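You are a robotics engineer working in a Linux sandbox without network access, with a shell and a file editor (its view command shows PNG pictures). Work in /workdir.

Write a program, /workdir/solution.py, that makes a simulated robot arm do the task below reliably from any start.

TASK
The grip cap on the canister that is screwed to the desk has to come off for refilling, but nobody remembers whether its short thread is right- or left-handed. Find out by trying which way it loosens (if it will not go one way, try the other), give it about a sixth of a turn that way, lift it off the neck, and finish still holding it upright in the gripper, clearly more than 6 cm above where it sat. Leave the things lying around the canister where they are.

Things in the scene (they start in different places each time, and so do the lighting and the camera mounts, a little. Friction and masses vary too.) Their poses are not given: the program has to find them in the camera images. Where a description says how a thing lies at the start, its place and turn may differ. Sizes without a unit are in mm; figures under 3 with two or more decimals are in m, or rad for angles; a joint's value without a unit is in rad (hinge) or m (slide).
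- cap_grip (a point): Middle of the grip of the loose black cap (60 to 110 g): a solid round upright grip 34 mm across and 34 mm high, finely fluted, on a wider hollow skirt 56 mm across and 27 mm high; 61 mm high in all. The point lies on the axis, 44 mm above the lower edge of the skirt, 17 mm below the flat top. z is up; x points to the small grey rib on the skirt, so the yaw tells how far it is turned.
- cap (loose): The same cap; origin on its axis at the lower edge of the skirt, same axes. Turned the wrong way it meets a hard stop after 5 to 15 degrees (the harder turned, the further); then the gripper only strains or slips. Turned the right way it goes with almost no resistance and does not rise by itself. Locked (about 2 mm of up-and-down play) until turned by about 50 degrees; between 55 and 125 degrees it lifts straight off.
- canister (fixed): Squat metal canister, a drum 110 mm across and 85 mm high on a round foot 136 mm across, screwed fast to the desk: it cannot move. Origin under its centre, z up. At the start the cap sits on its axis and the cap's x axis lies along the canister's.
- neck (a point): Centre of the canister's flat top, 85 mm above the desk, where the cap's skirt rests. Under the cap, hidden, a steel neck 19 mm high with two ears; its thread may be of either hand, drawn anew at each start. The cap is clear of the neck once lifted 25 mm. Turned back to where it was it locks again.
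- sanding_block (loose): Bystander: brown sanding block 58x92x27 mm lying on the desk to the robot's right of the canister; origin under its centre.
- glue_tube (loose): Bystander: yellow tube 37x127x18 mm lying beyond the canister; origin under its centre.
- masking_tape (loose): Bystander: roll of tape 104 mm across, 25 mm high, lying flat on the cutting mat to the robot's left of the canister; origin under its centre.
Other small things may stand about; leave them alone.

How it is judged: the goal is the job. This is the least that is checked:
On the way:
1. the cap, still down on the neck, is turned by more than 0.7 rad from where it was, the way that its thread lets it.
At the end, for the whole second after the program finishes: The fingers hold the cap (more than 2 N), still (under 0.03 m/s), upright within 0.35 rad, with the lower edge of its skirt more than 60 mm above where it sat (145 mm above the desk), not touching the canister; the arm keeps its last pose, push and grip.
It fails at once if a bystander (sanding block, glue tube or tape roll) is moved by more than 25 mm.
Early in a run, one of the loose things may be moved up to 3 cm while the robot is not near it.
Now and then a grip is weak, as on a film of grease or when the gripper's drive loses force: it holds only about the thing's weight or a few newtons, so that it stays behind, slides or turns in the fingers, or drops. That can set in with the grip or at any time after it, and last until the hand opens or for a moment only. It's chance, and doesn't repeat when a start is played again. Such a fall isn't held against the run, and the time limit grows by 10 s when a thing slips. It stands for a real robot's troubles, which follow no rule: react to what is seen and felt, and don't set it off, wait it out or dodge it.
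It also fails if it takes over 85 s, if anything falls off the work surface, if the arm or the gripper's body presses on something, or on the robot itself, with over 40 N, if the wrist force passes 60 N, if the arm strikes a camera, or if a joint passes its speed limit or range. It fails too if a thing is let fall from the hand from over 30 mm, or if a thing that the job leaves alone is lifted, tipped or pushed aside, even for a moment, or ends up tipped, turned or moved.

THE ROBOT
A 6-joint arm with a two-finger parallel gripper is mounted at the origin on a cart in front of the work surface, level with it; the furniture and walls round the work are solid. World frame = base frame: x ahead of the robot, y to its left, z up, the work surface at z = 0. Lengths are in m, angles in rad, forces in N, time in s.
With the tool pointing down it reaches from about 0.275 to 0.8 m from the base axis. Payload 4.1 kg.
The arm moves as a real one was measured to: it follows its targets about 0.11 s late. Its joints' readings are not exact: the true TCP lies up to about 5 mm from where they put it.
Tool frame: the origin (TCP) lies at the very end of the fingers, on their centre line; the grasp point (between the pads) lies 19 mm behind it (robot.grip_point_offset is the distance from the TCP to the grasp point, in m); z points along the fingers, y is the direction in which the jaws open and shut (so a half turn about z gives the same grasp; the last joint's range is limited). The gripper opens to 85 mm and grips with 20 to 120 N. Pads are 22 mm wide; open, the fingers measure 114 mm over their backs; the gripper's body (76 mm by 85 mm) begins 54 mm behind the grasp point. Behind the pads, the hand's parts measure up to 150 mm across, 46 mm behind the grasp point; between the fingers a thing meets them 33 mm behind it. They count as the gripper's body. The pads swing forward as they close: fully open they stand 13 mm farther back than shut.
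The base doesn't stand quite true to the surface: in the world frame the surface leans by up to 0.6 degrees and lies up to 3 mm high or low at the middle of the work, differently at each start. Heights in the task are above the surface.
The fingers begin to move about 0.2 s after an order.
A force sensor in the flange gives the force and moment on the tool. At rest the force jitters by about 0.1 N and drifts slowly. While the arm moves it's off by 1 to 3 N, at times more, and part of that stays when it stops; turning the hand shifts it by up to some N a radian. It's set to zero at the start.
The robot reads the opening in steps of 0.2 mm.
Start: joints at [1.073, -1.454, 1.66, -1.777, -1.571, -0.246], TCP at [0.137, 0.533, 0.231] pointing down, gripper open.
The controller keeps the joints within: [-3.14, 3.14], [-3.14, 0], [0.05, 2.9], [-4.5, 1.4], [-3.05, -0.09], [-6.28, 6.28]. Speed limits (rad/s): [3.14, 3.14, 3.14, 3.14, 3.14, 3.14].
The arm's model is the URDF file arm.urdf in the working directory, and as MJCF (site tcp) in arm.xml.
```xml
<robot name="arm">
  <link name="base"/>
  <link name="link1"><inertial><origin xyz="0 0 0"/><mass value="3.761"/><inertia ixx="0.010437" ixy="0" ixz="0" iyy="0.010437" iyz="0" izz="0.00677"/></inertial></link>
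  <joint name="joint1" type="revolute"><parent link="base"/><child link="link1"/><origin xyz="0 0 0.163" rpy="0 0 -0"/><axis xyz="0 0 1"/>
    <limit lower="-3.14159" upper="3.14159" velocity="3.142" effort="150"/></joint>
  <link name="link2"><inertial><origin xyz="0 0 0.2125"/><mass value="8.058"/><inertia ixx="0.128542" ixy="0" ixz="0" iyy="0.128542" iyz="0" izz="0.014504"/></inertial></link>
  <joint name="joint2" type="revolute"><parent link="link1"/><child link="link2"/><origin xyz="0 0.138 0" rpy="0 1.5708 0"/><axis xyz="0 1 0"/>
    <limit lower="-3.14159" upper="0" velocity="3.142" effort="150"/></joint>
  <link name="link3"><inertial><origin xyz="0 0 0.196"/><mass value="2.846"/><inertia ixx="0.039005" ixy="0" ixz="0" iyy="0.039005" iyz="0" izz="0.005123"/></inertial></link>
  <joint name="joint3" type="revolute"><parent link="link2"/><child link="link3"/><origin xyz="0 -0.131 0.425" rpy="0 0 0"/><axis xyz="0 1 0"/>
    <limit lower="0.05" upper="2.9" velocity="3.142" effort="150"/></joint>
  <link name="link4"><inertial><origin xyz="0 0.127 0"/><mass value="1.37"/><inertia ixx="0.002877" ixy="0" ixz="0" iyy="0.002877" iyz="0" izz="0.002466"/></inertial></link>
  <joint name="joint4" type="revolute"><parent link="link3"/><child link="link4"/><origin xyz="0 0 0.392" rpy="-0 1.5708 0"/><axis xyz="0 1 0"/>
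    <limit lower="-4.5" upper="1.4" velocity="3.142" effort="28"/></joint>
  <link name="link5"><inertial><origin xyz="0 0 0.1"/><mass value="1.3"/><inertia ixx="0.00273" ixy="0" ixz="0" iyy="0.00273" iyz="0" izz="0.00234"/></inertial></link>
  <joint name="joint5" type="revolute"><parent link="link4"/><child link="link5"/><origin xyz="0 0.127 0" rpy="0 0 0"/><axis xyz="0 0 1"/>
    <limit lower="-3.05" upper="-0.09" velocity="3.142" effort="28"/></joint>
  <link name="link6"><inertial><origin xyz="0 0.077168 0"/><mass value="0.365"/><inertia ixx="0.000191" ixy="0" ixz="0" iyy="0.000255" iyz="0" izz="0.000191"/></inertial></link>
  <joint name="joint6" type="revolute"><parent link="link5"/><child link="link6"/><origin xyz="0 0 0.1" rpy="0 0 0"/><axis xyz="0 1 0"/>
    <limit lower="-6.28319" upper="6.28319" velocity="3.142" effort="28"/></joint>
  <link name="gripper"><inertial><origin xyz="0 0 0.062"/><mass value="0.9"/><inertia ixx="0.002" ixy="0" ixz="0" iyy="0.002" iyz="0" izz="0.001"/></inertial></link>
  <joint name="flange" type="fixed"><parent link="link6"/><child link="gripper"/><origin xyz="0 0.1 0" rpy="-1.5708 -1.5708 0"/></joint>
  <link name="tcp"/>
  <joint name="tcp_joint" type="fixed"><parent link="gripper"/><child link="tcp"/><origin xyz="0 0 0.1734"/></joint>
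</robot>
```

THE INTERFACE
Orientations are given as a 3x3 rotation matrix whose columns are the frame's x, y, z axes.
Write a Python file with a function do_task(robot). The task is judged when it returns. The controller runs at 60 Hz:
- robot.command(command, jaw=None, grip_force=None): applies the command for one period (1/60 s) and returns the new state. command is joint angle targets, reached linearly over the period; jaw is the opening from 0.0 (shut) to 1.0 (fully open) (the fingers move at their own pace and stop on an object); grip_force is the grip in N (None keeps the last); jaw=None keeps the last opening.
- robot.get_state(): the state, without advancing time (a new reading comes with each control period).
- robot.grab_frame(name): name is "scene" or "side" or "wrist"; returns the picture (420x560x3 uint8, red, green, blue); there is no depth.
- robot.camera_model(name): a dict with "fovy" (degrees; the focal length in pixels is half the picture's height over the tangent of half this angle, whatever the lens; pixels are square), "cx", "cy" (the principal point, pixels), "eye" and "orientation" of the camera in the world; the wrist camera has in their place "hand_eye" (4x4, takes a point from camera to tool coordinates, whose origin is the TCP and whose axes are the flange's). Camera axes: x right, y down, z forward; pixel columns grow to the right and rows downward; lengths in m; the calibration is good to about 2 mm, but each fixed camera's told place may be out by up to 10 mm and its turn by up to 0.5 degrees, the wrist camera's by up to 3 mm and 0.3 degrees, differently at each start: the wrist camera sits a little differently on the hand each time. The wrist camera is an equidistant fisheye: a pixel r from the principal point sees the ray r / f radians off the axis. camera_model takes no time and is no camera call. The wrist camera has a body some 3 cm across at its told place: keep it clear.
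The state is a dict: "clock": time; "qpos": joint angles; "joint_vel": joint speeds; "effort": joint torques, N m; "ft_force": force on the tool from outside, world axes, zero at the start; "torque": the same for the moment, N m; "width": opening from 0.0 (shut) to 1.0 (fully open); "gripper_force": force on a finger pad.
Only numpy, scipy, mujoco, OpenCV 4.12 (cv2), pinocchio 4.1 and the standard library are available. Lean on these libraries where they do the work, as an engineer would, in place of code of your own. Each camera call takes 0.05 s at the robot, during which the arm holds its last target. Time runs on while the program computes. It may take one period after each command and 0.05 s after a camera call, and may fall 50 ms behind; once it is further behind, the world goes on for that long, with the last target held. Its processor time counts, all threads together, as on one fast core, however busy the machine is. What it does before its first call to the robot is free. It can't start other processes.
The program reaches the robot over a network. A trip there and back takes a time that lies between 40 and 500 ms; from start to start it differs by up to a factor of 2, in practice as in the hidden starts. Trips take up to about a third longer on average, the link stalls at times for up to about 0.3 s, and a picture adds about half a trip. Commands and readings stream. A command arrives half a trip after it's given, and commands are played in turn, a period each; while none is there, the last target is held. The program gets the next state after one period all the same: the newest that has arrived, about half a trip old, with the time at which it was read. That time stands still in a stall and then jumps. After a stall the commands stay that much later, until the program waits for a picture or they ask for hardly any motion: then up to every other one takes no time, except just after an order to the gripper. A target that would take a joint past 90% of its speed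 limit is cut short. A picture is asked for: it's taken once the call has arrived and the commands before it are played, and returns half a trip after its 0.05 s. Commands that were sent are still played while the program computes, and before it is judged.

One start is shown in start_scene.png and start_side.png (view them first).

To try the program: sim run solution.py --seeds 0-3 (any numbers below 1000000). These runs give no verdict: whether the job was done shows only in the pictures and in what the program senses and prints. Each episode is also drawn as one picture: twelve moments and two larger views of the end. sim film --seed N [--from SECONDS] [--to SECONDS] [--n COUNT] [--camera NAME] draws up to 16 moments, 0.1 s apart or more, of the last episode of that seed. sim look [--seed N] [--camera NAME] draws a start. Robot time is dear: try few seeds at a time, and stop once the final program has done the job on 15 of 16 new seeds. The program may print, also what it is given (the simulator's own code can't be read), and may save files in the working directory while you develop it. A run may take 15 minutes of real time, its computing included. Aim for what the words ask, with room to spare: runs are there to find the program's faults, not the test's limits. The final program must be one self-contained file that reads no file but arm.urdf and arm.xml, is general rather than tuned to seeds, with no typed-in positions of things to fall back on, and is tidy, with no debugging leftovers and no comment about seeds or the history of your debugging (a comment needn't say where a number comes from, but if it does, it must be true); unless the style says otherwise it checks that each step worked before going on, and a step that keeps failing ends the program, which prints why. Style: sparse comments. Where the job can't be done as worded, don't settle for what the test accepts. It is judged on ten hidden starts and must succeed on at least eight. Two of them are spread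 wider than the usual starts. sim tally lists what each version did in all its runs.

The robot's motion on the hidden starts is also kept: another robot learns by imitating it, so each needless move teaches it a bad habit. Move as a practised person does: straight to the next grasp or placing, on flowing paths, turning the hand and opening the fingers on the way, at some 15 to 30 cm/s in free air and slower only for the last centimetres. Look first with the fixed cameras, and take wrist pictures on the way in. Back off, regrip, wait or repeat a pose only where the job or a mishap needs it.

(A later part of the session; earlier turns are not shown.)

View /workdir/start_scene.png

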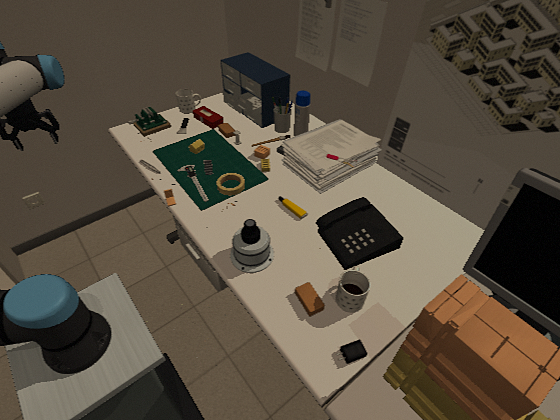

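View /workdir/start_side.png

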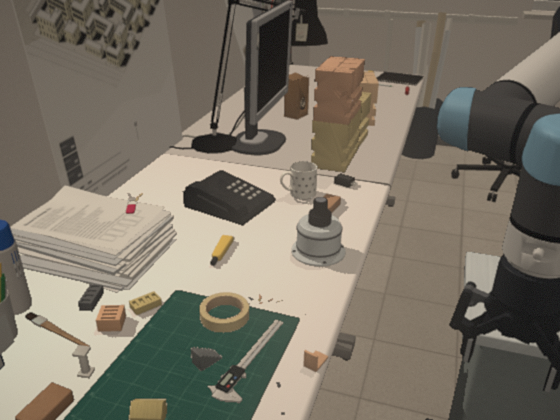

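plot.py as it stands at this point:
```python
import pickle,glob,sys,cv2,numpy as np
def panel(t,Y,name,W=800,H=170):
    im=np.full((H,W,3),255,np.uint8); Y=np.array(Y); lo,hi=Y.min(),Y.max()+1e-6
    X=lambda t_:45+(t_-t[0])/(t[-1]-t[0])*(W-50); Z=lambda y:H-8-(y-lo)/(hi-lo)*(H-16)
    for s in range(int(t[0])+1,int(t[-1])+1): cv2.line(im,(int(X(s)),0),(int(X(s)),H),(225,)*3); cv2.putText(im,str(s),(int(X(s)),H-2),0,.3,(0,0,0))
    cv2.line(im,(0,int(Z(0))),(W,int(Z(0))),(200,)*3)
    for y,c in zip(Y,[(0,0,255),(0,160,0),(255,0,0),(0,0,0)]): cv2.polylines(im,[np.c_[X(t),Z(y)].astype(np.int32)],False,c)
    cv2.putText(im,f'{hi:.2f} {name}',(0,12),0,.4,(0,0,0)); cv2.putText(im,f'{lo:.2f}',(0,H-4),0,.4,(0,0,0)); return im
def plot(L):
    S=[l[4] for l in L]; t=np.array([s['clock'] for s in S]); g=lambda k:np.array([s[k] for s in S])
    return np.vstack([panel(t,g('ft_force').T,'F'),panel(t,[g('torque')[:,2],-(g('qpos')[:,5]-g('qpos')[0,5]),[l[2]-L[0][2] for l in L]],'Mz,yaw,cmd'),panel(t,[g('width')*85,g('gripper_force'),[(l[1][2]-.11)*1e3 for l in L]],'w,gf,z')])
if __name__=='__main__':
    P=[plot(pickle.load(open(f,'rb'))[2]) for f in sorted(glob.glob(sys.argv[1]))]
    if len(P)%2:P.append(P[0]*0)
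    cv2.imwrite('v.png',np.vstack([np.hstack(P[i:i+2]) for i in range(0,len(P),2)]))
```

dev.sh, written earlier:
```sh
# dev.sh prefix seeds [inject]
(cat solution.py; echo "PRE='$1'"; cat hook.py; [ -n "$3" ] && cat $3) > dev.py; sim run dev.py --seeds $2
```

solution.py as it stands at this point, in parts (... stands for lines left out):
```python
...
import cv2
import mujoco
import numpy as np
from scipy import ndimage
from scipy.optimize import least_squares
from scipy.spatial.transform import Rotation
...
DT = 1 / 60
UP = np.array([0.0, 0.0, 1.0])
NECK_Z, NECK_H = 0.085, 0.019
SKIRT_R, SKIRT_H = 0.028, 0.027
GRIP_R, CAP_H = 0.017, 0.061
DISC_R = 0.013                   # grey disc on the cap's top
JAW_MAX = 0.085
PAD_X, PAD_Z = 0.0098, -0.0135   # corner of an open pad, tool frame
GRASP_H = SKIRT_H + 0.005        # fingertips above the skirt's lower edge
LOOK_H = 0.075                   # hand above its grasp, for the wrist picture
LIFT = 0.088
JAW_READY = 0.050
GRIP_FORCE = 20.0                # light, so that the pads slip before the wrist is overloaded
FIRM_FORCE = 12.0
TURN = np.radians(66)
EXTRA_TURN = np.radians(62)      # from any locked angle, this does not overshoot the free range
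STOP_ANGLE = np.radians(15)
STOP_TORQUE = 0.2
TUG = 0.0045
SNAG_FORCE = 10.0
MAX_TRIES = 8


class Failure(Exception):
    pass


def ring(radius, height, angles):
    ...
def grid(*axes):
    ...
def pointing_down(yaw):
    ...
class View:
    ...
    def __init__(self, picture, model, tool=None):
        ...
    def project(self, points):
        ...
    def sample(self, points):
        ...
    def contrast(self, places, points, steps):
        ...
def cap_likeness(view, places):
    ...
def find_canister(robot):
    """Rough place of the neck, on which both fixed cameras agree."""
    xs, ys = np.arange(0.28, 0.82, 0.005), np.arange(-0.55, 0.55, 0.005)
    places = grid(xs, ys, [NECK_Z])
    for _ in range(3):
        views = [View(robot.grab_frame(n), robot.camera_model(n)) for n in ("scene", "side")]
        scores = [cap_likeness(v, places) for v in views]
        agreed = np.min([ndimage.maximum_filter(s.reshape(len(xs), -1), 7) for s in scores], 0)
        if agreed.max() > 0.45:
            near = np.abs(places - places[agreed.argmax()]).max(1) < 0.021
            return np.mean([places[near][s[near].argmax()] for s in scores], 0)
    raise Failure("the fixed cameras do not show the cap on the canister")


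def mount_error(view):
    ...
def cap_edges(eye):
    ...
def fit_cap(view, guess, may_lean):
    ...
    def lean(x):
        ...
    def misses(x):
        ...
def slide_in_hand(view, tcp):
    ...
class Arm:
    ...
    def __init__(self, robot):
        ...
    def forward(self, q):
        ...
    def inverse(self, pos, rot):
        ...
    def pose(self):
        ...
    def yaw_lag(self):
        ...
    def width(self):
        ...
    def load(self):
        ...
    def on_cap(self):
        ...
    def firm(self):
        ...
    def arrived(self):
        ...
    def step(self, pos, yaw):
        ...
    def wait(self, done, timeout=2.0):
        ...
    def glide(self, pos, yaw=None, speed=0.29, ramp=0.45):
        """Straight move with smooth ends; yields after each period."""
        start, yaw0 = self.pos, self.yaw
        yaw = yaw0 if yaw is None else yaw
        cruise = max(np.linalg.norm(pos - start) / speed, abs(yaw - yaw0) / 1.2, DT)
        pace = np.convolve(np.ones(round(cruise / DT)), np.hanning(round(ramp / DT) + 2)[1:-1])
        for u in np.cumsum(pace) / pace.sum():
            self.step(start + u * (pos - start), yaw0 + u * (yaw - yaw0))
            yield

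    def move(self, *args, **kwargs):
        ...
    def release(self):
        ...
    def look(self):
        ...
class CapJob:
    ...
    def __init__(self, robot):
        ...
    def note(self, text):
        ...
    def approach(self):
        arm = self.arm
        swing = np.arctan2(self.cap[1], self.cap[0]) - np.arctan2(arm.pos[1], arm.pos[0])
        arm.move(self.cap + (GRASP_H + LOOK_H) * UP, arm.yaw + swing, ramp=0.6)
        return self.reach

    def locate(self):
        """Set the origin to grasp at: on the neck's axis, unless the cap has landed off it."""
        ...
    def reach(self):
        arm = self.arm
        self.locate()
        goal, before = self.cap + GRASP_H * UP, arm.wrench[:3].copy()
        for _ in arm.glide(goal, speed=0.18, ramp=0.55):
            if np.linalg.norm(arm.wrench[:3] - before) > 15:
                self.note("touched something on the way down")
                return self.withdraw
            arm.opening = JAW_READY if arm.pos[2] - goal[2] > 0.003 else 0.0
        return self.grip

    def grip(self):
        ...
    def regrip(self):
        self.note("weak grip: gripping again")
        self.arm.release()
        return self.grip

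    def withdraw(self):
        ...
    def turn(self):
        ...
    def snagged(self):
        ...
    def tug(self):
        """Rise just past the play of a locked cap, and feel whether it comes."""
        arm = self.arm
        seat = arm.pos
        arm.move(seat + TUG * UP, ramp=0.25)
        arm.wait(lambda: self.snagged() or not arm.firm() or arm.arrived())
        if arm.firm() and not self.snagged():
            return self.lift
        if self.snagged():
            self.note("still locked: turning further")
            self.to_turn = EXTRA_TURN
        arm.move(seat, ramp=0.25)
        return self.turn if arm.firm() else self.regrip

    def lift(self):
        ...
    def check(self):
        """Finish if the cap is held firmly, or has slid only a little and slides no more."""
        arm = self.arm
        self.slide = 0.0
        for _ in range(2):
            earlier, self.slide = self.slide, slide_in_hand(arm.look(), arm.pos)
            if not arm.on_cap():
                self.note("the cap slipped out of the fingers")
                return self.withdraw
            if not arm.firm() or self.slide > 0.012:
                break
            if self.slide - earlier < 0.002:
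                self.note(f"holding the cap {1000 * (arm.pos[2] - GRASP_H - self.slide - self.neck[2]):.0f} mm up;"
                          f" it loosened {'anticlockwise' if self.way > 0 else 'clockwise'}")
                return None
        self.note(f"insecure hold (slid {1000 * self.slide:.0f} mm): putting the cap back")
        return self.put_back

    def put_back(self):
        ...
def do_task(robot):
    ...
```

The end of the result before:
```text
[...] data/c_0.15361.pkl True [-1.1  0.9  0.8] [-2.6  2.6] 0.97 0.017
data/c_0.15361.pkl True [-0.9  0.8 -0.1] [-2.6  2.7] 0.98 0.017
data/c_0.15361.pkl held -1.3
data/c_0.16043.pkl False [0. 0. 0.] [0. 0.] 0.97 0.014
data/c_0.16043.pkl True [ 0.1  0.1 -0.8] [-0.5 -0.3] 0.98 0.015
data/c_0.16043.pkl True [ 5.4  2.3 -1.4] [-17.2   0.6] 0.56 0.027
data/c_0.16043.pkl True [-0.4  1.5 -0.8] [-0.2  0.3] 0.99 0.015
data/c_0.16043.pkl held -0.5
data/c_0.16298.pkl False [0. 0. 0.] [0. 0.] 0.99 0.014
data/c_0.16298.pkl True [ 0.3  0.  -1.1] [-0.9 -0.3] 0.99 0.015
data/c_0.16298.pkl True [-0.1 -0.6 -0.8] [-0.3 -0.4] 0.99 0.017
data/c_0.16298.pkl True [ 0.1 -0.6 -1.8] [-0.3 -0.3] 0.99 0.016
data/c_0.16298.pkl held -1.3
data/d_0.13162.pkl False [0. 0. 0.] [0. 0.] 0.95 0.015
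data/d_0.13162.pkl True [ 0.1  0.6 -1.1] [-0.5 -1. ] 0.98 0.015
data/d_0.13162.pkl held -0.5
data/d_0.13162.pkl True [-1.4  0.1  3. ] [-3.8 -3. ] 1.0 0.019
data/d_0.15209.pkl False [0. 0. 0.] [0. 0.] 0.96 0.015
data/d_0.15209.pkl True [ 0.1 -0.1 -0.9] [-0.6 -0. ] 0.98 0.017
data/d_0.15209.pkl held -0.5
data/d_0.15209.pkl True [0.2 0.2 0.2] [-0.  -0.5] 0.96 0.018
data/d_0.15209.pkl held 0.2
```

```bash
cd /workdir; cat > inj3.py <<'E'
_j=CapJob.__init__
def _ji(self,r): _j(self,r); self.to_turn=[.05,.85][int(r.camera_model('scene')['eye'][0]*1e5)%2]; print('first turn',self.to_turn)
CapJob.__init__=_ji
E
bash dev.sh e 15,17 inj2.py| grep -v drawn;  bash dev.sh f 1,3,12,18 inj3.py| grep -v drawn; python3 plot.py 'data/[ef]_0.?????.pkl'
```

View /workdir/v.png

```text
seed 15: ran (17.87 s, 0.07 s of it while the program computed)
  peaks (forces smoothed over 0.04 s; joint_speed as a share of its limit): {'wrist_N': 57.96, 'joint_speed': 0.35}
  printed:
    tag 0.13162
      3.8 s  cap at [0.5176 0.0736 0.0806], leaning 0.00 rad
      9.7 s  insecure hold (slid 5 mm): putting the cap back
     12.8 s  cap at [0.5175 0.0744 0.0815], leaning 0.02 rad
     16.4 s  holding the cap 82 mm up; it loosened anticlockwise
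seed 17: ran (18.51 s, 0.05 s of it while the program computed)
  peaks (forces smoothed over 0.04 s; joint_speed as a share of its limit): {'wrist_N': 11.5, 'joint_speed': 0.35}
  printed:
    tag 0.16126
      4.5 s  cap at [0.5603 0.0319 0.084 ], leaning 0.00 rad
     10.0 s  insecure hold (slid -1 mm): putting the cap back
     13.3 s  cap at [0.5612 0.0326 0.0844], leaning 0.02 rad
     17.0 s  holding the cap 88 mm up; it loosened anticlockwise
2 run
seed 1: ran (11.57 s, 0.07 s of it while the program computed)
  peaks (forces smoothed over 0.04 s; joint_speed as a share of its limit): {'wrist_N': 10.21, 'joint_speed': 0.35}
  printed:
    tag 0.17787
    first turn 0.85
      4.3 s  cap at [ 0.5546 -0.0342  0.083 ], leaning 0.00 rad
      6.5 s  it will not go this way: turning the other way
     10.1 s  holding the cap 88 mm up; it loosened clockwise
seed 3: ran (10.67 s, 0.07 s of it while the program computed)
  peaks (forces smoothed over 0.04 s; joint_speed as a share of its limit): {'wrist_N': 4.59, 'joint_speed': 0.34}
  printed:
    tag 0.14955
    first turn 0.85
      4.3 s  cap at [ 0.5475 -0.0173  0.0805], leaning 0.00 rad
      9.2 s  holding the cap 87 mm up; it loosened anticlockwise
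seed 12: ran (10.17 s, 0.07 s of it while the program computed)
  peaks (forces smoothed over 0.04 s; joint_speed as a share of its limit): {'wrist_N': 6.37, 'joint_speed': 0.34}
  printed:
    tag 0.16298
    first turn 0.85
      3.9 s  cap at [0.5838 0.0961 0.0832], leaning 0.00 rad
      8.8 s  holding the cap 89 mm up; it loosened anticlockwise
seed 18: ran (12.45 s, 0.09 s of it while the program computed)
  peaks (forces smoothed over 0.04 s; joint_speed as a share of its limit): {'wrist_N': 25.26, 'joint_speed': 0.35}
  printed:
    tag 0.15297
    first turn 0.05
      4.2 s  cap at [0.5078 0.106  0.0847], leaning 0.00 rad
      6.4 s  still locked: turning further
      7.3 s  it will not go this way: turning the other way
     11.0 s  holding the cap 88 mm up; it loosened clockwise
4 run
```

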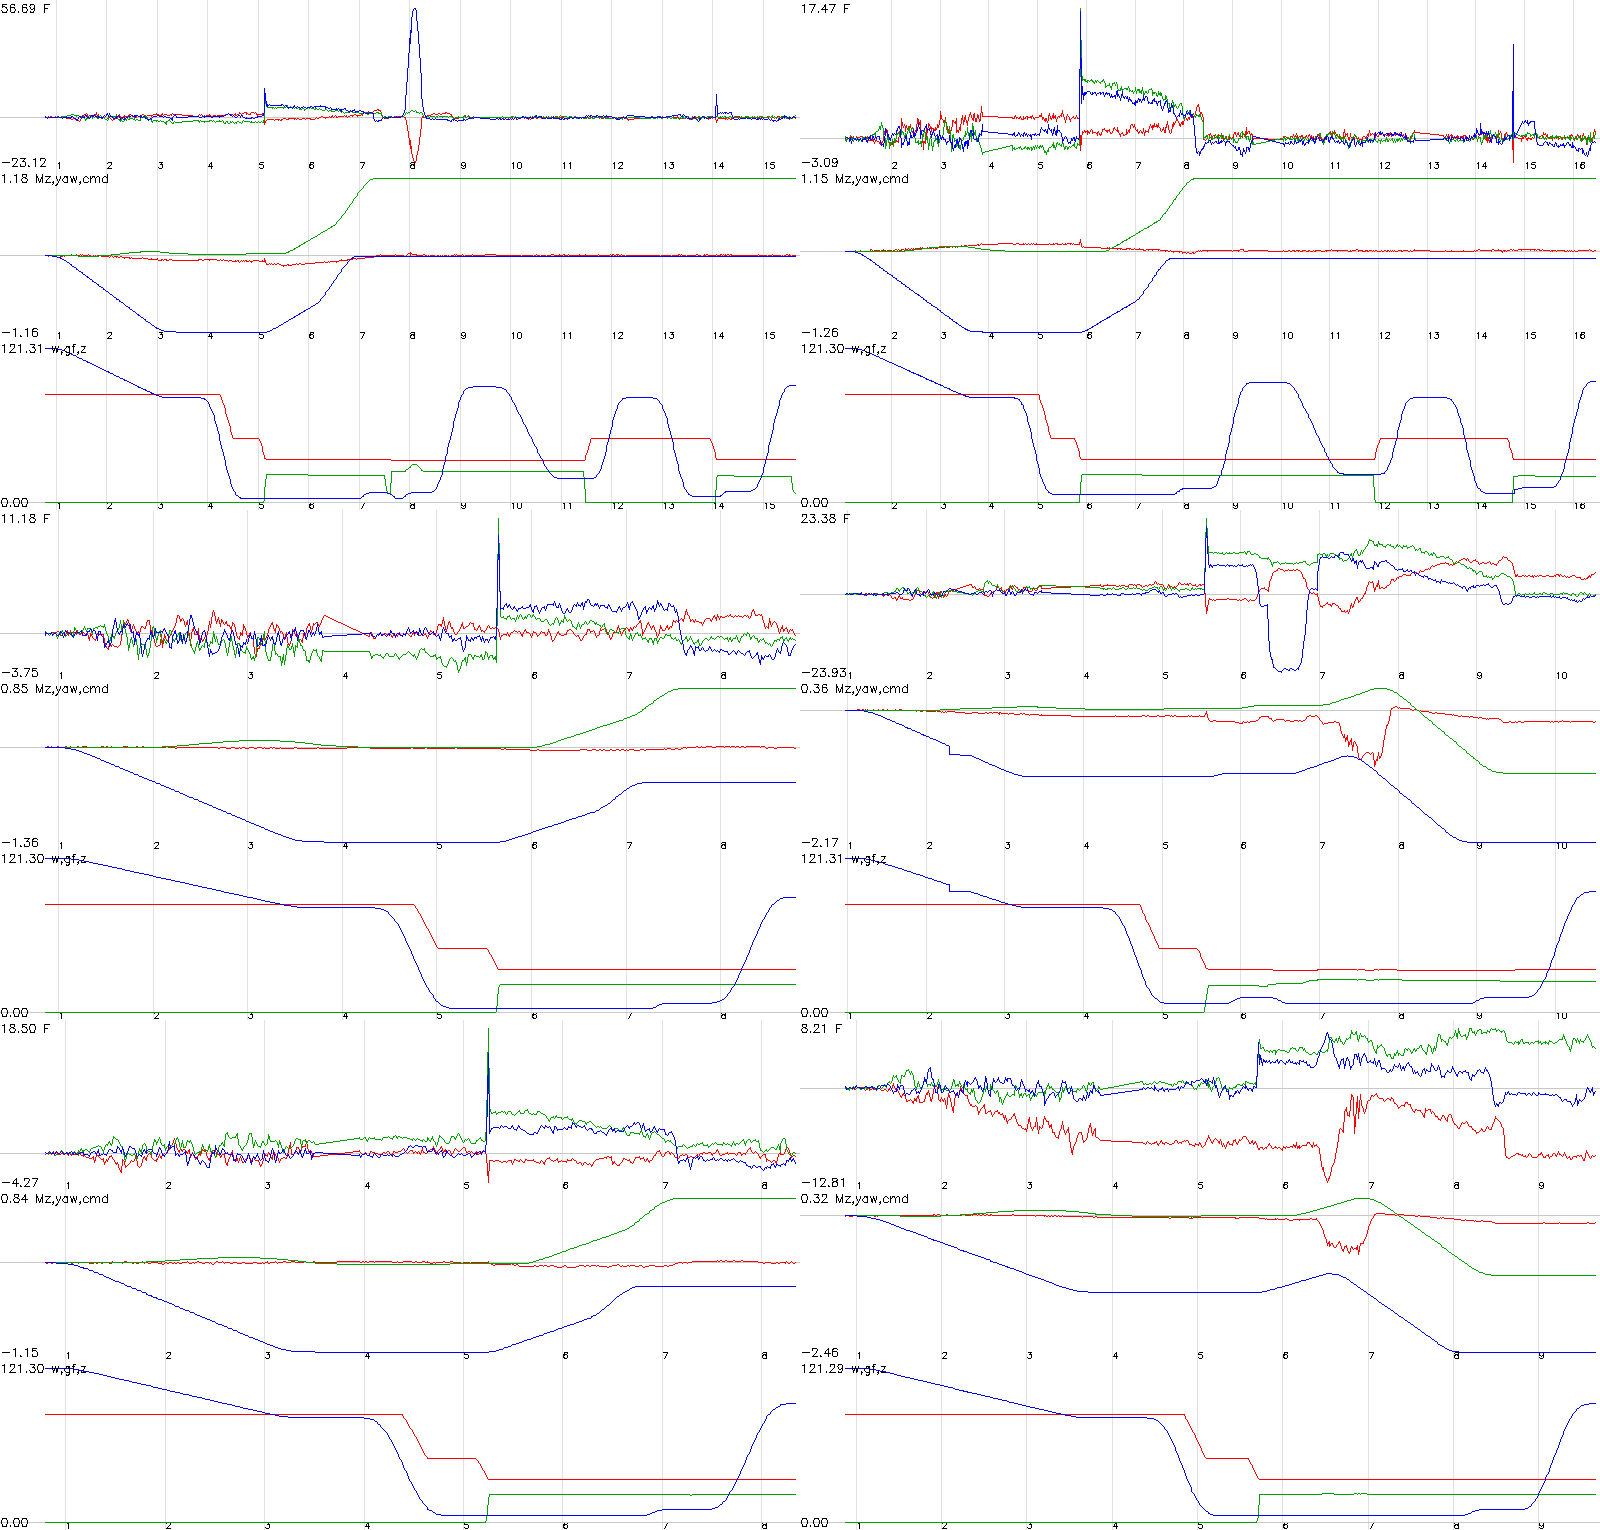

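```bash
cd /workdir; python3 - <<'E'
s=open('solution.py').read()
def rep(a,b):
    global s
    assert s.count(a)==1,a
    s=s.replace(a,b)
rep('''        self.note("weak grip: gripping again")
        self.arm.release()
''','''        arm = self.arm
        self.note("weak grip: gripping again")
        arm.release()
        goal = self.cap + GRASP_H * UP
        if arm.pos[2] - goal[2] > 0.001:
            arm.move(goal, ramp=0.25)
''')
rep('''        if arm.firm() and not self.snagged():
            return self.lift
        if self.snagged():
            self.note("still locked: turning further")
            self.to_turn = EXTRA_TURN
        arm.move(seat, ramp=0.25)
        return self.turn if arm.firm() else self.regrip
''','''        if not arm.firm():
            return self.regrip
        if not self.snagged():
            return self.lift
        self.note("still locked: turning further")
        self.to_turn = EXTRA_TURN
        arm.move(seat, ramp=0.25)
        return self.turn
''')
rep("goal[2] > 0.003 else","goal[2] > 0.001 else")
rep('''        start, yaw0 = self.pos, self.yaw
        yaw = yaw0 if yaw is None else yaw
        cruise = max(np.linalg.norm(pos - start) / speed, abs(yaw - yaw0) / 1.2, DT)
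''','''        start, yaw0 = self.pos, self.yaw
        yaw = yaw0 if yaw is None else yaw
        cruise = max(np.linalg.norm(pos - start) / speed, DT)
''')
rep('''                self.note(f"holding the cap {1000 * (arm.pos[2] - GRASP_H - self.slide - self.neck[2]):.0f} mm up;"
                          f" it loosened {'anticlockwise' if self.way > 0 else 'clockwise'}")
''','''                height = arm.pos[2] - GRASP_H - self.slide - self.neck[2]
                way = "anticlockwise" if self.way > 0 else "clockwise"
                self.note(f"holding the cap {1000 * height:.0f} mm up; it loosened {way}")
''')
rep("MAX_TRIES = 8","MAX_TRIES = 10")
open('solution.py','w').write(s)
E
sed -n '/^class Arm/,$p' solution.py; sim run solution.py --seeds 100-107 | grep -v drawn
```

```text
class Arm:
    """Streams poses of the downward-pointing hand and keeps the newest readings."""

    def __init__(self, robot):
        self.robot = robot
        self.model = mujoco.MjModel.from_xml_path("arm.xml")
        self.data = mujoco.MjData(self.model)
        self.state = robot.get_state()
        self.q = np.array(self.state["qpos"])
        pose = self.forward(self.q)
        self.pos, self.yaw = pose[:3, 3], np.arctan2(pose[1, 0], pose[0, 0])
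        self.opening = JAW_MAX
        self.wrench = np.zeros(6)
        self.tare = np.zeros(6)
        self.mount = None

    def forward(self, q):
        self.data.qpos[:] = q
        mujoco.mj_kinematics(self.model, self.data)
        pose = np.eye(4)
        pose[:3, :3] = self.data.site("tcp").xmat.reshape(3, 3)
        pose[:3, 3] = self.data.site("tcp").xpos
        return pose

    def inverse(self, pos, rot):
        q, jac = self.q.copy(), np.zeros((6, 6))
        for _ in range(20):
            pose = self.forward(q)
            error = np.r_[pos - pose[:3, 3], Rotation.from_matrix(rot @ pose[:3, :3].T).as_rotvec()]
            if np.abs(error).max() < 1e-6:
                return q
            mujoco.mj_comPos(self.model, self.data)
            mujoco.mj_jacSite(self.model, self.data, jac[:3], jac[3:], self.model.site("tcp").id)
            q += np.linalg.solve(jac, error)
        raise Failure("the cap is out of reach")

    @property
    def pose(self):
        return self.forward(self.state["qpos"])

    @property
    def yaw_lag(self):
        return self.state["qpos"][5] - self.q[5]

    @property
    def width(self):
        return self.state["width"] * JAW_MAX

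    @property
    def load(self):
        return self.wrench - self.tare

    def on_cap(self):
        return abs(self.width - 2 * GRIP_R) < 0.004

    def firm(self):
        return self.on_cap() and self.state["gripper_force"] > FIRM_FORCE

    def arrived(self):
        return np.linalg.norm(self.pose[:3, 3] - self.pos) < 0.0004 and abs(self.yaw_lag) < 0.01

    def step(self, pos, yaw):
        self.q = self.inverse(pos, pointing_down(yaw))
        self.pos, self.yaw = pos, yaw
        self.state = self.robot.command(self.q, self.opening / JAW_MAX, GRIP_FORCE)
        self.wrench += 0.4 * (np.r_[self.state["ft_force"], self.state["torque"]] - self.wrench)
        if self.width > 2 * GRIP_R + 0.008:
            self.tare = self.wrench.copy()

    def wait(self, done, timeout=2.0):
        deadline = self.state["clock"] + timeout
        while not done() and self.state["clock"] < deadline:
            self.step(self.pos, self.yaw)
        return done()

    def glide(self, pos, yaw=None, speed=0.29, ramp=0.45):
        """Straight move with smooth ends; yields after each period."""
        start, yaw0 = self.pos, self.yaw
        yaw = yaw0 if yaw is None else yaw
        cruise = max(np.linalg.norm(pos - start) / speed, DT)
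        pace = np.convolve(np.ones(round(cruise / DT)), np.hanning(round(ramp / DT) + 2)[1:-1])
        for u in np.cumsum(pace) / pace.sum():
            self.step(start + u * (pos - start), yaw0 + u * (yaw - yaw0))
            yield

    def move(self, *args, **kwargs):
        for _ in self.glide(*args, **kwargs):
            pass

    def release(self):
        self.opening = JAW_READY
        if not self.wait(lambda: self.width > JAW_READY - 0.006):
            raise Failure("the fingers do not open")

    def look(self):
        picture, model = self.robot.grab_frame("wrist"), self.robot.camera_model("wrist")
        self.state = self.robot.get_state()
        if self.mount is None:
            self.mount = mount_error(View(picture, model, np.eye(4)))
        tool = self.pose
        tool[:3, 3] -= tool[:3, :3] @ self.mount
        return View(picture, model, tool)


class CapJob:
    """Each step does its part, checks it and returns the step to follow."""

    def __init__(self, robot):
        self.arm = Arm(robot)
        self.cap = find_canister(robot)
        self.neck = None
        self.way = 1           # anticlockwise first, as for a right-hand thread
        self.way_known = False
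        self.to_turn = TURN
        self.slide = 0.0

    def note(self, text):
        print(f"{self.arm.state['clock']:5.1f} s  {text}")

    def approach(self):
        arm = self.arm
        swing = np.arctan2(self.cap[1], self.cap[0]) - np.arctan2(arm.pos[1], arm.pos[0])
        arm.move(self.cap + (GRASP_H + LOOK_H) * UP, arm.yaw + swing, ramp=0.6)
        return self.reach

    def locate(self):
        """Set the origin to grasp at: on the neck's axis, unless the cap has landed off it."""
        disturbed = self.neck is not None
        for _ in range(3):
            origin, axis, quality = fit_cap(self.arm.look(), self.cap, may_lean=disturbed)
            if quality > 0.6:
                break
        else:
            raise Failure("the wrist camera does not show the cap standing on the canister")
        self.note(f"cap at {np.round(origin, 4)}, leaning {np.arccos(axis[2]):.2f} rad")
        if not disturbed:
            self.neck = origin
        grip = origin + (SKIRT_H + CAP_H) / 2 * axis
        on_neck = np.linalg.norm((grip - self.neck)[:2]) < 0.009
        height = origin[2] + SKIRT_R * np.linalg.norm(axis[:2])
        self.cap = np.r_[(self.neck if on_neck else grip)[:2], height]

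    def reach(self):
        arm = self.arm
        self.locate()
        goal, before = self.cap + GRASP_H * UP, arm.wrench[:3].copy()
        for _ in arm.glide(goal, speed=0.18, ramp=0.55):
            if np.linalg.norm(arm.wrench[:3] - before) > 15:
                self.note("touched something on the way down")
                return self.withdraw
            arm.opening = JAW_READY if arm.pos[2] - goal[2] > 0.001 else 0.0
        return self.grip

    def grip(self):
        arm = self.arm
        arm.opening = 0.0
        arm.wait(lambda: arm.width < 2 * GRIP_R + 0.004)
        if arm.wait(arm.firm, 0.3):
            return self.turn if self.to_turn > 0.03 else self.tug
        return self.regrip if arm.on_cap() else self.withdraw

    def regrip(self):
        arm = self.arm
        self.note("weak grip: gripping again")
        arm.release()
        goal = self.cap + GRASP_H * UP
        if arm.pos[2] - goal[2] > 0.001:
            arm.move(goal, ramp=0.25)
        return self.grip

    def withdraw(self):
        arm = self.arm
        arm.release()
        if arm.pos[2] < NECK_Z + GRASP_H + LOOK_H - 0.001:
            arm.move(np.r_[self.cap[:2], NECK_Z + GRASP_H + LOOK_H], speed=0.18)
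        return self.reach

    def turn(self):
        """Turn gently until past where the stop could be, then briskly."""
        arm, way = self.arm, self.way
        start, rate, accel = arm.yaw, 0.0, 4.0
        for _ in range(int(8 / DT)):
            sent = way * (arm.yaw - start)
            felt = max(sent - way * arm.yaw_lag, 0.0)
            blocked = -way * arm.load[5] > STOP_TORQUE
            if blocked or not arm.firm():
                break
            if sent >= self.to_turn - 1e-4:
                self.to_turn = 0.0
                return self.tug
            limit = 1.1 if self.way_known or felt > STOP_ANGLE else 0.45
            rate = min(rate + accel * DT, limit, np.sqrt(2 * accel * (self.to_turn - sent)))
            arm.step(arm.pos, start + way * min(sent + rate * DT, self.to_turn))
        else:
            raise Failure("the wrist does not turn")
        for slower in np.arange(rate, 0, -2 * accel * DT)[1:]:
            arm.step(arm.pos, arm.yaw + way * slower * DT)
        if blocked and self.way_known:
            self.note("it is jammed both ways: starting afresh")
            self.way_known, self.to_turn = False, 0.0
            return self.withdraw
        if blocked:
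            self.note("it will not go this way: turning the other way")
            self.way, self.way_known, self.to_turn = -way, True, TURN + STOP_ANGLE
            return self.turn
        self.to_turn -= felt
        return self.regrip

    def snagged(self):
        return self.arm.load[2] < -SNAG_FORCE

    def tug(self):
        """Rise just past the play of a locked cap, and feel whether it comes."""
        arm = self.arm
        seat = arm.pos
        arm.move(seat + TUG * UP, ramp=0.25)
        arm.wait(lambda: self.snagged() or not arm.firm() or arm.arrived())
        if not arm.firm():
            return self.regrip
        if not self.snagged():
            return self.lift
        self.note("still locked: turning further")
        self.to_turn = EXTRA_TURN
        arm.move(seat, ramp=0.25)
        return self.turn

    def lift(self):
        for _ in self.arm.glide(self.cap + (GRASP_H + LIFT) * UP, speed=0.18, ramp=0.5):
            if self.snagged():
                self.to_turn = STOP_ANGLE
        return self.check

    def check(self):
        """Finish if the cap is held firmly, or has slid only a little and slides no more."""
        arm = self.arm
        self.slide = 0.0
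        for _ in range(2):
            earlier, self.slide = self.slide, slide_in_hand(arm.look(), arm.pos)
            if not arm.on_cap():
                self.note("the cap slipped out of the fingers")
                return self.withdraw
            if not arm.firm() or self.slide > 0.012:
                break
            if self.slide - earlier < 0.002:
                height = arm.pos[2] - GRASP_H - self.slide - self.neck[2]
                way = "anticlockwise" if self.way > 0 else "clockwise"
                self.note(f"holding the cap {1000 * height:.0f} mm up; it loosened {way}")
                return None
        self.note(f"insecure hold (slid {1000 * self.slide:.0f} mm): putting the cap back")
        return self.put_back

    def put_back(self):
        """Lower the cap onto the neck, but not so far that the fingertips could crush down on it."""
        arm = self.arm
        height = self.neck[2] + GRASP_H + max(NECK_H - 0.003, self.slide + 0.004)
        for _ in arm.glide(np.r_[self.neck[:2], height], speed=0.08):
            if not arm.on_cap():
                break
        return self.withdraw


def do_task(robot):
    try:
        job = CapJob(robot)
        step, tries = job.approach, {}
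        while step:
            name = step.__name__
            tries[name] = tries.get(name, 0) + 1
            if tries[name] > MAX_TRIES:
                raise Failure(f"the step '{name}' keeps failing")
            step = step()
    except Failure as why:
        print("Giving up:", why)
seed 100: ran (10.5 s, 0.1 s of it while the program computed)
  peaks (forces smoothed over 0.04 s; joint_speed as a share of its limit): {'wrist_N': 9.45, 'joint_speed': 0.35}
  printed:
      4.0 s  cap at [ 0.4936 -0.      0.0829], leaning 0.00 rad
      9.1 s  holding the cap 89 mm up; it loosened anticlockwise
seed 101: ran (11.36 s, 0.09 s of it while the program computed)
  peaks (forces smoothed over 0.04 s; joint_speed as a share of its limit): {'wrist_N': 8.74, 'joint_speed': 0.35}
  printed:
      4.5 s  cap at [ 0.5473 -0.0313  0.0799], leaning 0.00 rad
      9.9 s  holding the cap 88 mm up; it loosened anticlockwise
seed 102: ran (11.29 s, 0.09 s of it while the program computed)
  peaks (forces smoothed over 0.04 s; joint_speed as a share of its limit): {'wrist_N': 9.68, 'joint_speed': 0.35}
  printed:
      4.3 s  cap at [0.4888 0.0402 0.0806], leaning 0.00 rad
      9.8 s  holding the cap 89 mm up; it loosened anticlockwise
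seed 103: ran (11.77 s, 0.1 s of it while the program computed)
  peaks (forces smoothed over 0.04 s; joint_speed as a share of its limit): {'wrist_N': 11.14, 'joint_speed': 0.35}
  printed:
      4.5 s  cap at [ 0.5498 -0.1135  0.0809], leaning 0.00 rad
      6.8 s  it will not go this way: turning the other way
     10.3 s  holding the cap 89 mm up; it loosened clockwise
seed 104: ran (11.83 s, 0.08 s of it while the program computed)
  peaks (forces smoothed over 0.04 s; joint_speed as a share of its limit): {'wrist_N': 6.92, 'joint_speed': 0.35}
  printed:
      4.4 s  cap at [0.6861 0.0734 0.0833], leaning 0.00 rad
      6.8 s  it will not go this way: turning the other way
     10.4 s  holding the cap 88 mm up; it loosened clockwise
seed 105: ran (11.12 s, 0.07 s of it while the program computed)
  peaks (forces smoothed over 0.04 s; joint_speed as a share of its limit): {'wrist_N': 9.69, 'joint_speed': 0.35}
  printed:
      4.2 s  cap at [0.6117 0.0912 0.0854], leaning 0.00 rad
      9.7 s  holding the cap 89 mm up; it loosened anticlockwise
seed 106: ran (10.97 s, 0.11 s of it while the program computed)
  peaks (forces smoothed over 0.04 s; joint_speed as a share of its limit): {'wrist_N': 11.24, 'joint_speed': 0.35}
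  printed:
      4.4 s  cap at [0.5905 0.0081 0.085 ], leaning 0.00 rad
      9.6 s  holding the cap 86 mm up; it loosened anticlockwise
seed 107: ran (11.86 s, 0.09 s of it while the program computed)
  peaks (forces smoothed over 0.04 s; joint_speed as a share of its limit): {'wrist_N': 15.98, 'joint_speed': 0.35}
  printed:
      4.4 s  cap at [ 0.4803 -0.0382  0.0823], leaning 0.00 rad
      6.7 s  it will not go this way: turning the other way
     10.4 s  holding the cap 89 mm up; it loosened clockwise
8 run
```

```bash
cd /workdir; cat > t6.py <<'E'
from solution import *
import pickle,glob
xs, ys = np.arange(0.28, 0.82, 0.005), np.arange(-0.55, 0.55, 0.005); places = grid(xs, ys, [NECK_Z]); seen=set()
for f in sorted(glob.glob('data/[acdef]_0.?????.pkl')):
    if f[7:] in seen: continue
    seen.add(f[7:]); m,P,L=pickle.load(open(f,'rb'))
    sc=[cap_likeness(View(p[1],p[2]),places) for p in P[:2]]
    ag=np.min([ndimage.maximum_filter(s.reshape(len(xs), -1), 7) for s in sc], 0).ravel(); far=np.abs(places-places[ag.argmax()]).max(1)>.06
    S=[l[4] for l in L]; M=np.array([s['torque'][2] for s in S]); q=np.array([s['qpos'][5] for s in S]); g=np.array([s['gripper_force'] for s in S]); i=np.argmax(g>5)
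    M=M-M[i-12:i-5].mean(); v=-np.gradient(q)*60; j=i+np.argmax(g[i:]<5) if (g[i:]<5).any() else len(g); M,v=M[i:j],v[i:j]
    cw=(v<-.5); ccw=v>.1
    print(f,'score %.2f rival %.2f'%(ag.max(),ag[far].max()),'ccw max %.2f'%(-M[ccw]).max(),'cw max %.2f'%M[cw].max() if cw.any() else '')
E
python3 t6.py; ls pics | grep _107
```

```text
data/a_0.14559.pkl score 1.40 rival 0.24 ccw max 0.71 cw max 0.08
data/a_0.14955.pkl score 1.51 rival 0.32 ccw max 0.03 
data/a_0.15316.pkl score 1.15 rival 0.10 ccw max 0.80 cw max 0.10
data/a_0.16198.pkl score 1.75 rival 0.20 ccw max 0.74 cw max 0.14
data/a_0.16908.pkl score 1.11 rival 0.20 ccw max 0.78 cw max 0.05
data/a_0.17787.pkl score 1.30 rival 0.36 ccw max 0.66 cw max 0.08
data/c_0.13627.pkl score 0.62 rival 0.08 ccw max 0.81 cw max 0.11
data/c_0.14550.pkl score 0.88 rival 0.09 ccw max 0.05 
data/c_0.15361.pkl score 0.96 rival 0.16 ccw max 0.03 
data/c_0.16043.pkl score 1.72 rival 0.32 ccw max 0.82 cw max 0.08
data/c_0.16298.pkl score 0.90 rival 0.20 ccw max 0.04 
data/d_0.13162.pkl score 1.57 rival 0.13 ccw max 0.07 
data/d_0.15209.pkl score 1.67 rival 0.31 ccw max 0.05 
data/e_0.16126.pkl score 1.57 rival 0.23 ccw max 0.15 
data/f_0.15297.pkl score 1.42 rival 0.08 ccw max 0.82 cw max 0.16
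film_47_107.png
```

```bash
cd /workdir; cat > t7.py <<'E'
from solution import *
import pickle,glob
xs, ys = np.arange(0.28, 0.82, 0.005), np.arange(-0.55, 0.55, 0.005); places = grid(xs, ys, [NECK_Z]); rows=[]
for t in('13627','14550','16298'):
    m,P,L=pickle.load(open(f'data/c_0.{t}.pkl','rb')); c=L[-1][1].copy(); c[2]=.085; near=np.abs(places-c).max(1)<.03; r=[]
    for p in P[:2]:
        v=View(p[1],p[2]); s=cap_likeness(v,places); print(t,p[0],s[near].max(),(places[near][s[near].argmax()]-c).round(3),s[~near].max())
        u,w=v.project(c).astype(int); r.append(cv2.resize(p[1][w-50:w+50,u-50:u+50],None,fx=4,fy=4))
    rows.append(np.vstack(r))
cv2.imwrite('w.png',np.hstack(rows)[...,::-1])
E
python3 t7.py
```

View /workdir/w.png

```text
13627 scene 1.350203 [-0.007 -0.002  0.   ] 0.77220774
13627 side 0.61990714 [ 0.018 -0.002  0.   ] 0.6576314
14550 scene 0.9745672 [0.01  0.021 0.   ] 0.7100914
14550 side 0.8801789 [0.    0.026 0.   ] 0.82531863
16298 scene 0.90169716 [ 0.001 -0.001  0.   ] 0.68392587
16298 side 1.9400976 [0.006 0.009 0.   ] 1.0541868
```

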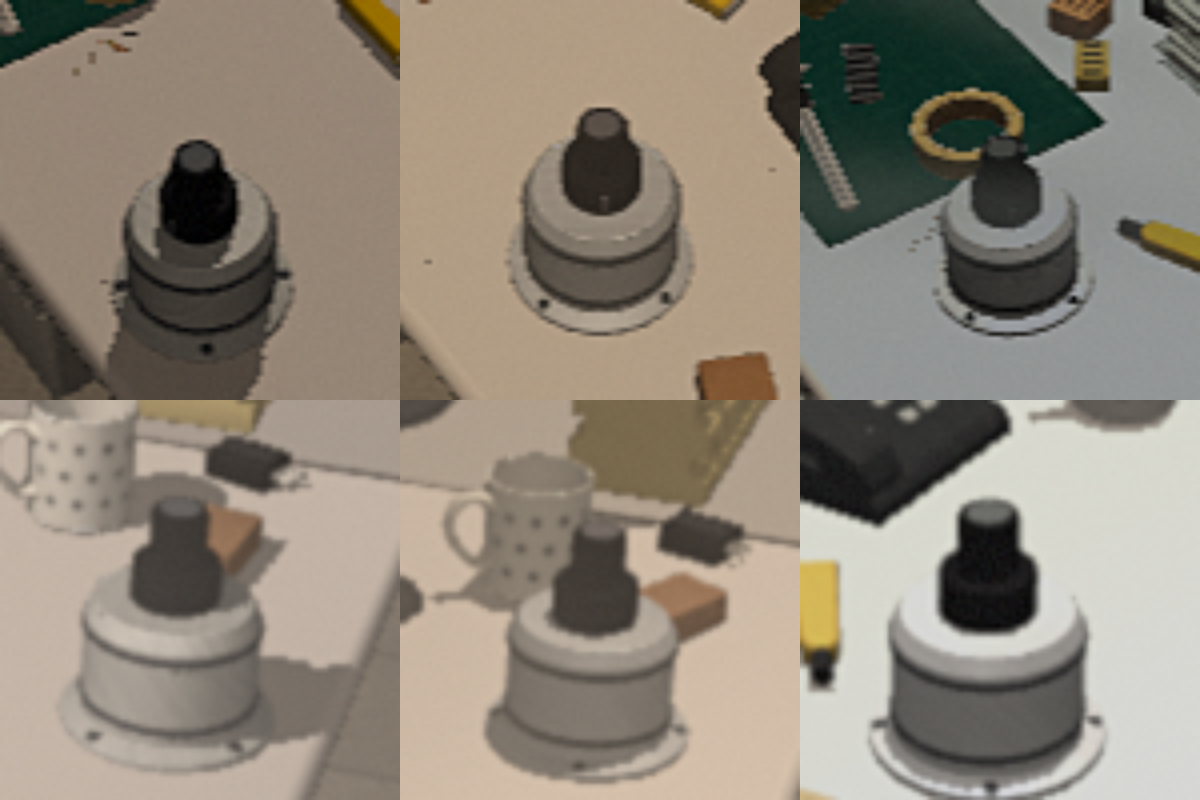

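```bash
cd /workdir; python3 - <<'E'
s=open('solution.py').read()
def rep(a,b):
    global s
    assert s.count(a)==1,a
    s=s.replace(a,b)
rep('''        agreed = np.min([ndimage.maximum_filter(s.reshape(len(xs), -1), 7) for s in scores], 0)
        if agreed.max() > 0.45:
            near = np.abs(places - places[agreed.argmax()]).max(1) < 0.021
''','''        scores = [s / s.max() for s in scores]
        agreed = np.min([ndimage.maximum_filter(s.reshape(len(xs), -1), 9) for s in scores], 0)
        if agreed.max() > 0.45:
            near = np.abs(places - places[agreed.argmax()]).max(1) < 0.026
''')
rep("STOP_TORQUE = 0.2","STOP_TORQUE = 0.3")
open('solution.py','w').write(s)
E
sed -i 's/    ag=np.min/    sc=[s\/s.max() for s in sc]; ag=np.min/; s/-1), 7)/-1), 9)/; s/>.06/>.07/' t6.py; python3 t6.py | cut -c1-45
sim run solution.py --seeds 200-207 | grep -v drawn
```

```text
data/a_0.14559.pkl score 1.00 rival 0.17 ccw 
data/a_0.14955.pkl score 1.00 rival 0.24 ccw 
data/a_0.15316.pkl score 1.00 rival 0.13 ccw 
data/a_0.16198.pkl score 1.00 rival 0.11 ccw 
data/a_0.16908.pkl score 1.00 rival 0.25 ccw 
data/a_0.17787.pkl score 1.00 rival 0.28 ccw 
data/c_0.13627.pkl score 0.94 rival 0.19 ccw 
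data/c_0.14550.pkl score 1.00 rival 0.10 ccw 
data/c_0.15361.pkl score 1.00 rival 0.17 ccw 
data/c_0.16043.pkl score 1.00 rival 0.15 ccw 
data/c_0.16298.pkl score 1.00 rival 0.10 ccw 
data/d_0.13162.pkl score 1.00 rival 0.11 ccw 
data/d_0.15209.pkl score 1.00 rival 0.19 ccw 
data/e_0.16126.pkl score 1.00 rival 0.15 ccw 
data/f_0.15297.pkl score 1.00 rival 0.07 ccw 
seed 200: ran (10.94 s, 0.09 s of it while the program computed)
  peaks (forces smoothed over 0.04 s; joint_speed as a share of its limit): {'wrist_N': 9.68, 'joint_speed': 0.35}
  printed:
      4.2 s  cap at [0.5577 0.0481 0.0836], leaning 0.00 rad
      9.5 s  holding the cap 86 mm up; it loosened anticlockwise
seed 201: ran (11.32 s, 0.09 s of it while the program computed)
  peaks (forces smoothed over 0.04 s; joint_speed as a share of its limit): {'wrist_N': 9.03, 'joint_speed': 0.35}
  printed:
      4.4 s  cap at [ 0.6336 -0.0211  0.081 ], leaning 0.00 rad
      9.9 s  holding the cap 87 mm up; it loosened anticlockwise
seed 202: ran (10.56 s, 0.09 s of it while the program computed)
  peaks (forces smoothed over 0.04 s; joint_speed as a share of its limit): {'wrist_N': 8.98, 'joint_speed': 0.35}
  printed:
      4.0 s  cap at [0.6326 0.0719 0.0806], leaning 0.00 rad
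      9.2 s  holding the cap 89 mm up; it loosened anticlockwise
seed 203: ran (11.07 s, 0.09 s of it while the program computed)
  peaks (forces smoothed over 0.04 s; joint_speed as a share of its limit): {'wrist_N': 5.5, 'joint_speed': 0.35}
  printed:
      4.1 s  cap at [0.661  0.0509 0.086 ], leaning 0.00 rad
      6.3 s  it will not go this way: turning the other way
      9.7 s  holding the cap 88 mm up; it loosened clockwise
seed 204: ran (10.39 s, 0.05 s of it while the program computed)
  peaks (forces smoothed over 0.04 s; joint_speed as a share of its limit): {'wrist_N': 8.33, 'joint_speed': 0.35}
  printed:
      3.9 s  cap at [0.5799 0.0496 0.0845], leaning 0.00 rad
      9.0 s  holding the cap 89 mm up; it loosened anticlockwise
seed 205: ran (11.07 s, 0.08 s of it while the program computed)
  peaks (forces smoothed over 0.04 s; joint_speed as a share of its limit): {'wrist_N': 10.39, 'joint_speed': 0.35}
  printed:
      4.6 s  cap at [ 0.5629 -0.1838  0.0824], leaning 0.00 rad
      9.7 s  holding the cap 89 mm up; it loosened anticlockwise
seed 206: ran (10.72 s, 0.09 s of it while the program computed)
  peaks (forces smoothed over 0.04 s; joint_speed as a share of its limit): {'wrist_N': 5.62, 'joint_speed': 0.35}
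  printed:
      4.2 s  cap at [0.6433 0.0456 0.0817], leaning 0.00 rad
      9.3 s  holding the cap 86 mm up; it loosened anticlockwise
seed 207: ran (11.15 s, 0.09 s of it while the program computed)
  peaks (forces smoothed over 0.04 s; joint_speed as a share of its limit): {'wrist_N': 11.89, 'joint_speed': 0.35}
  printed:
      4.3 s  cap at [ 0.546  -0.1131  0.0855], leaning 0.00 rad
      6.4 s  it will not go this way: turning the other way
      9.8 s  holding the cap 88 mm up; it loosened clockwise
8 run
```

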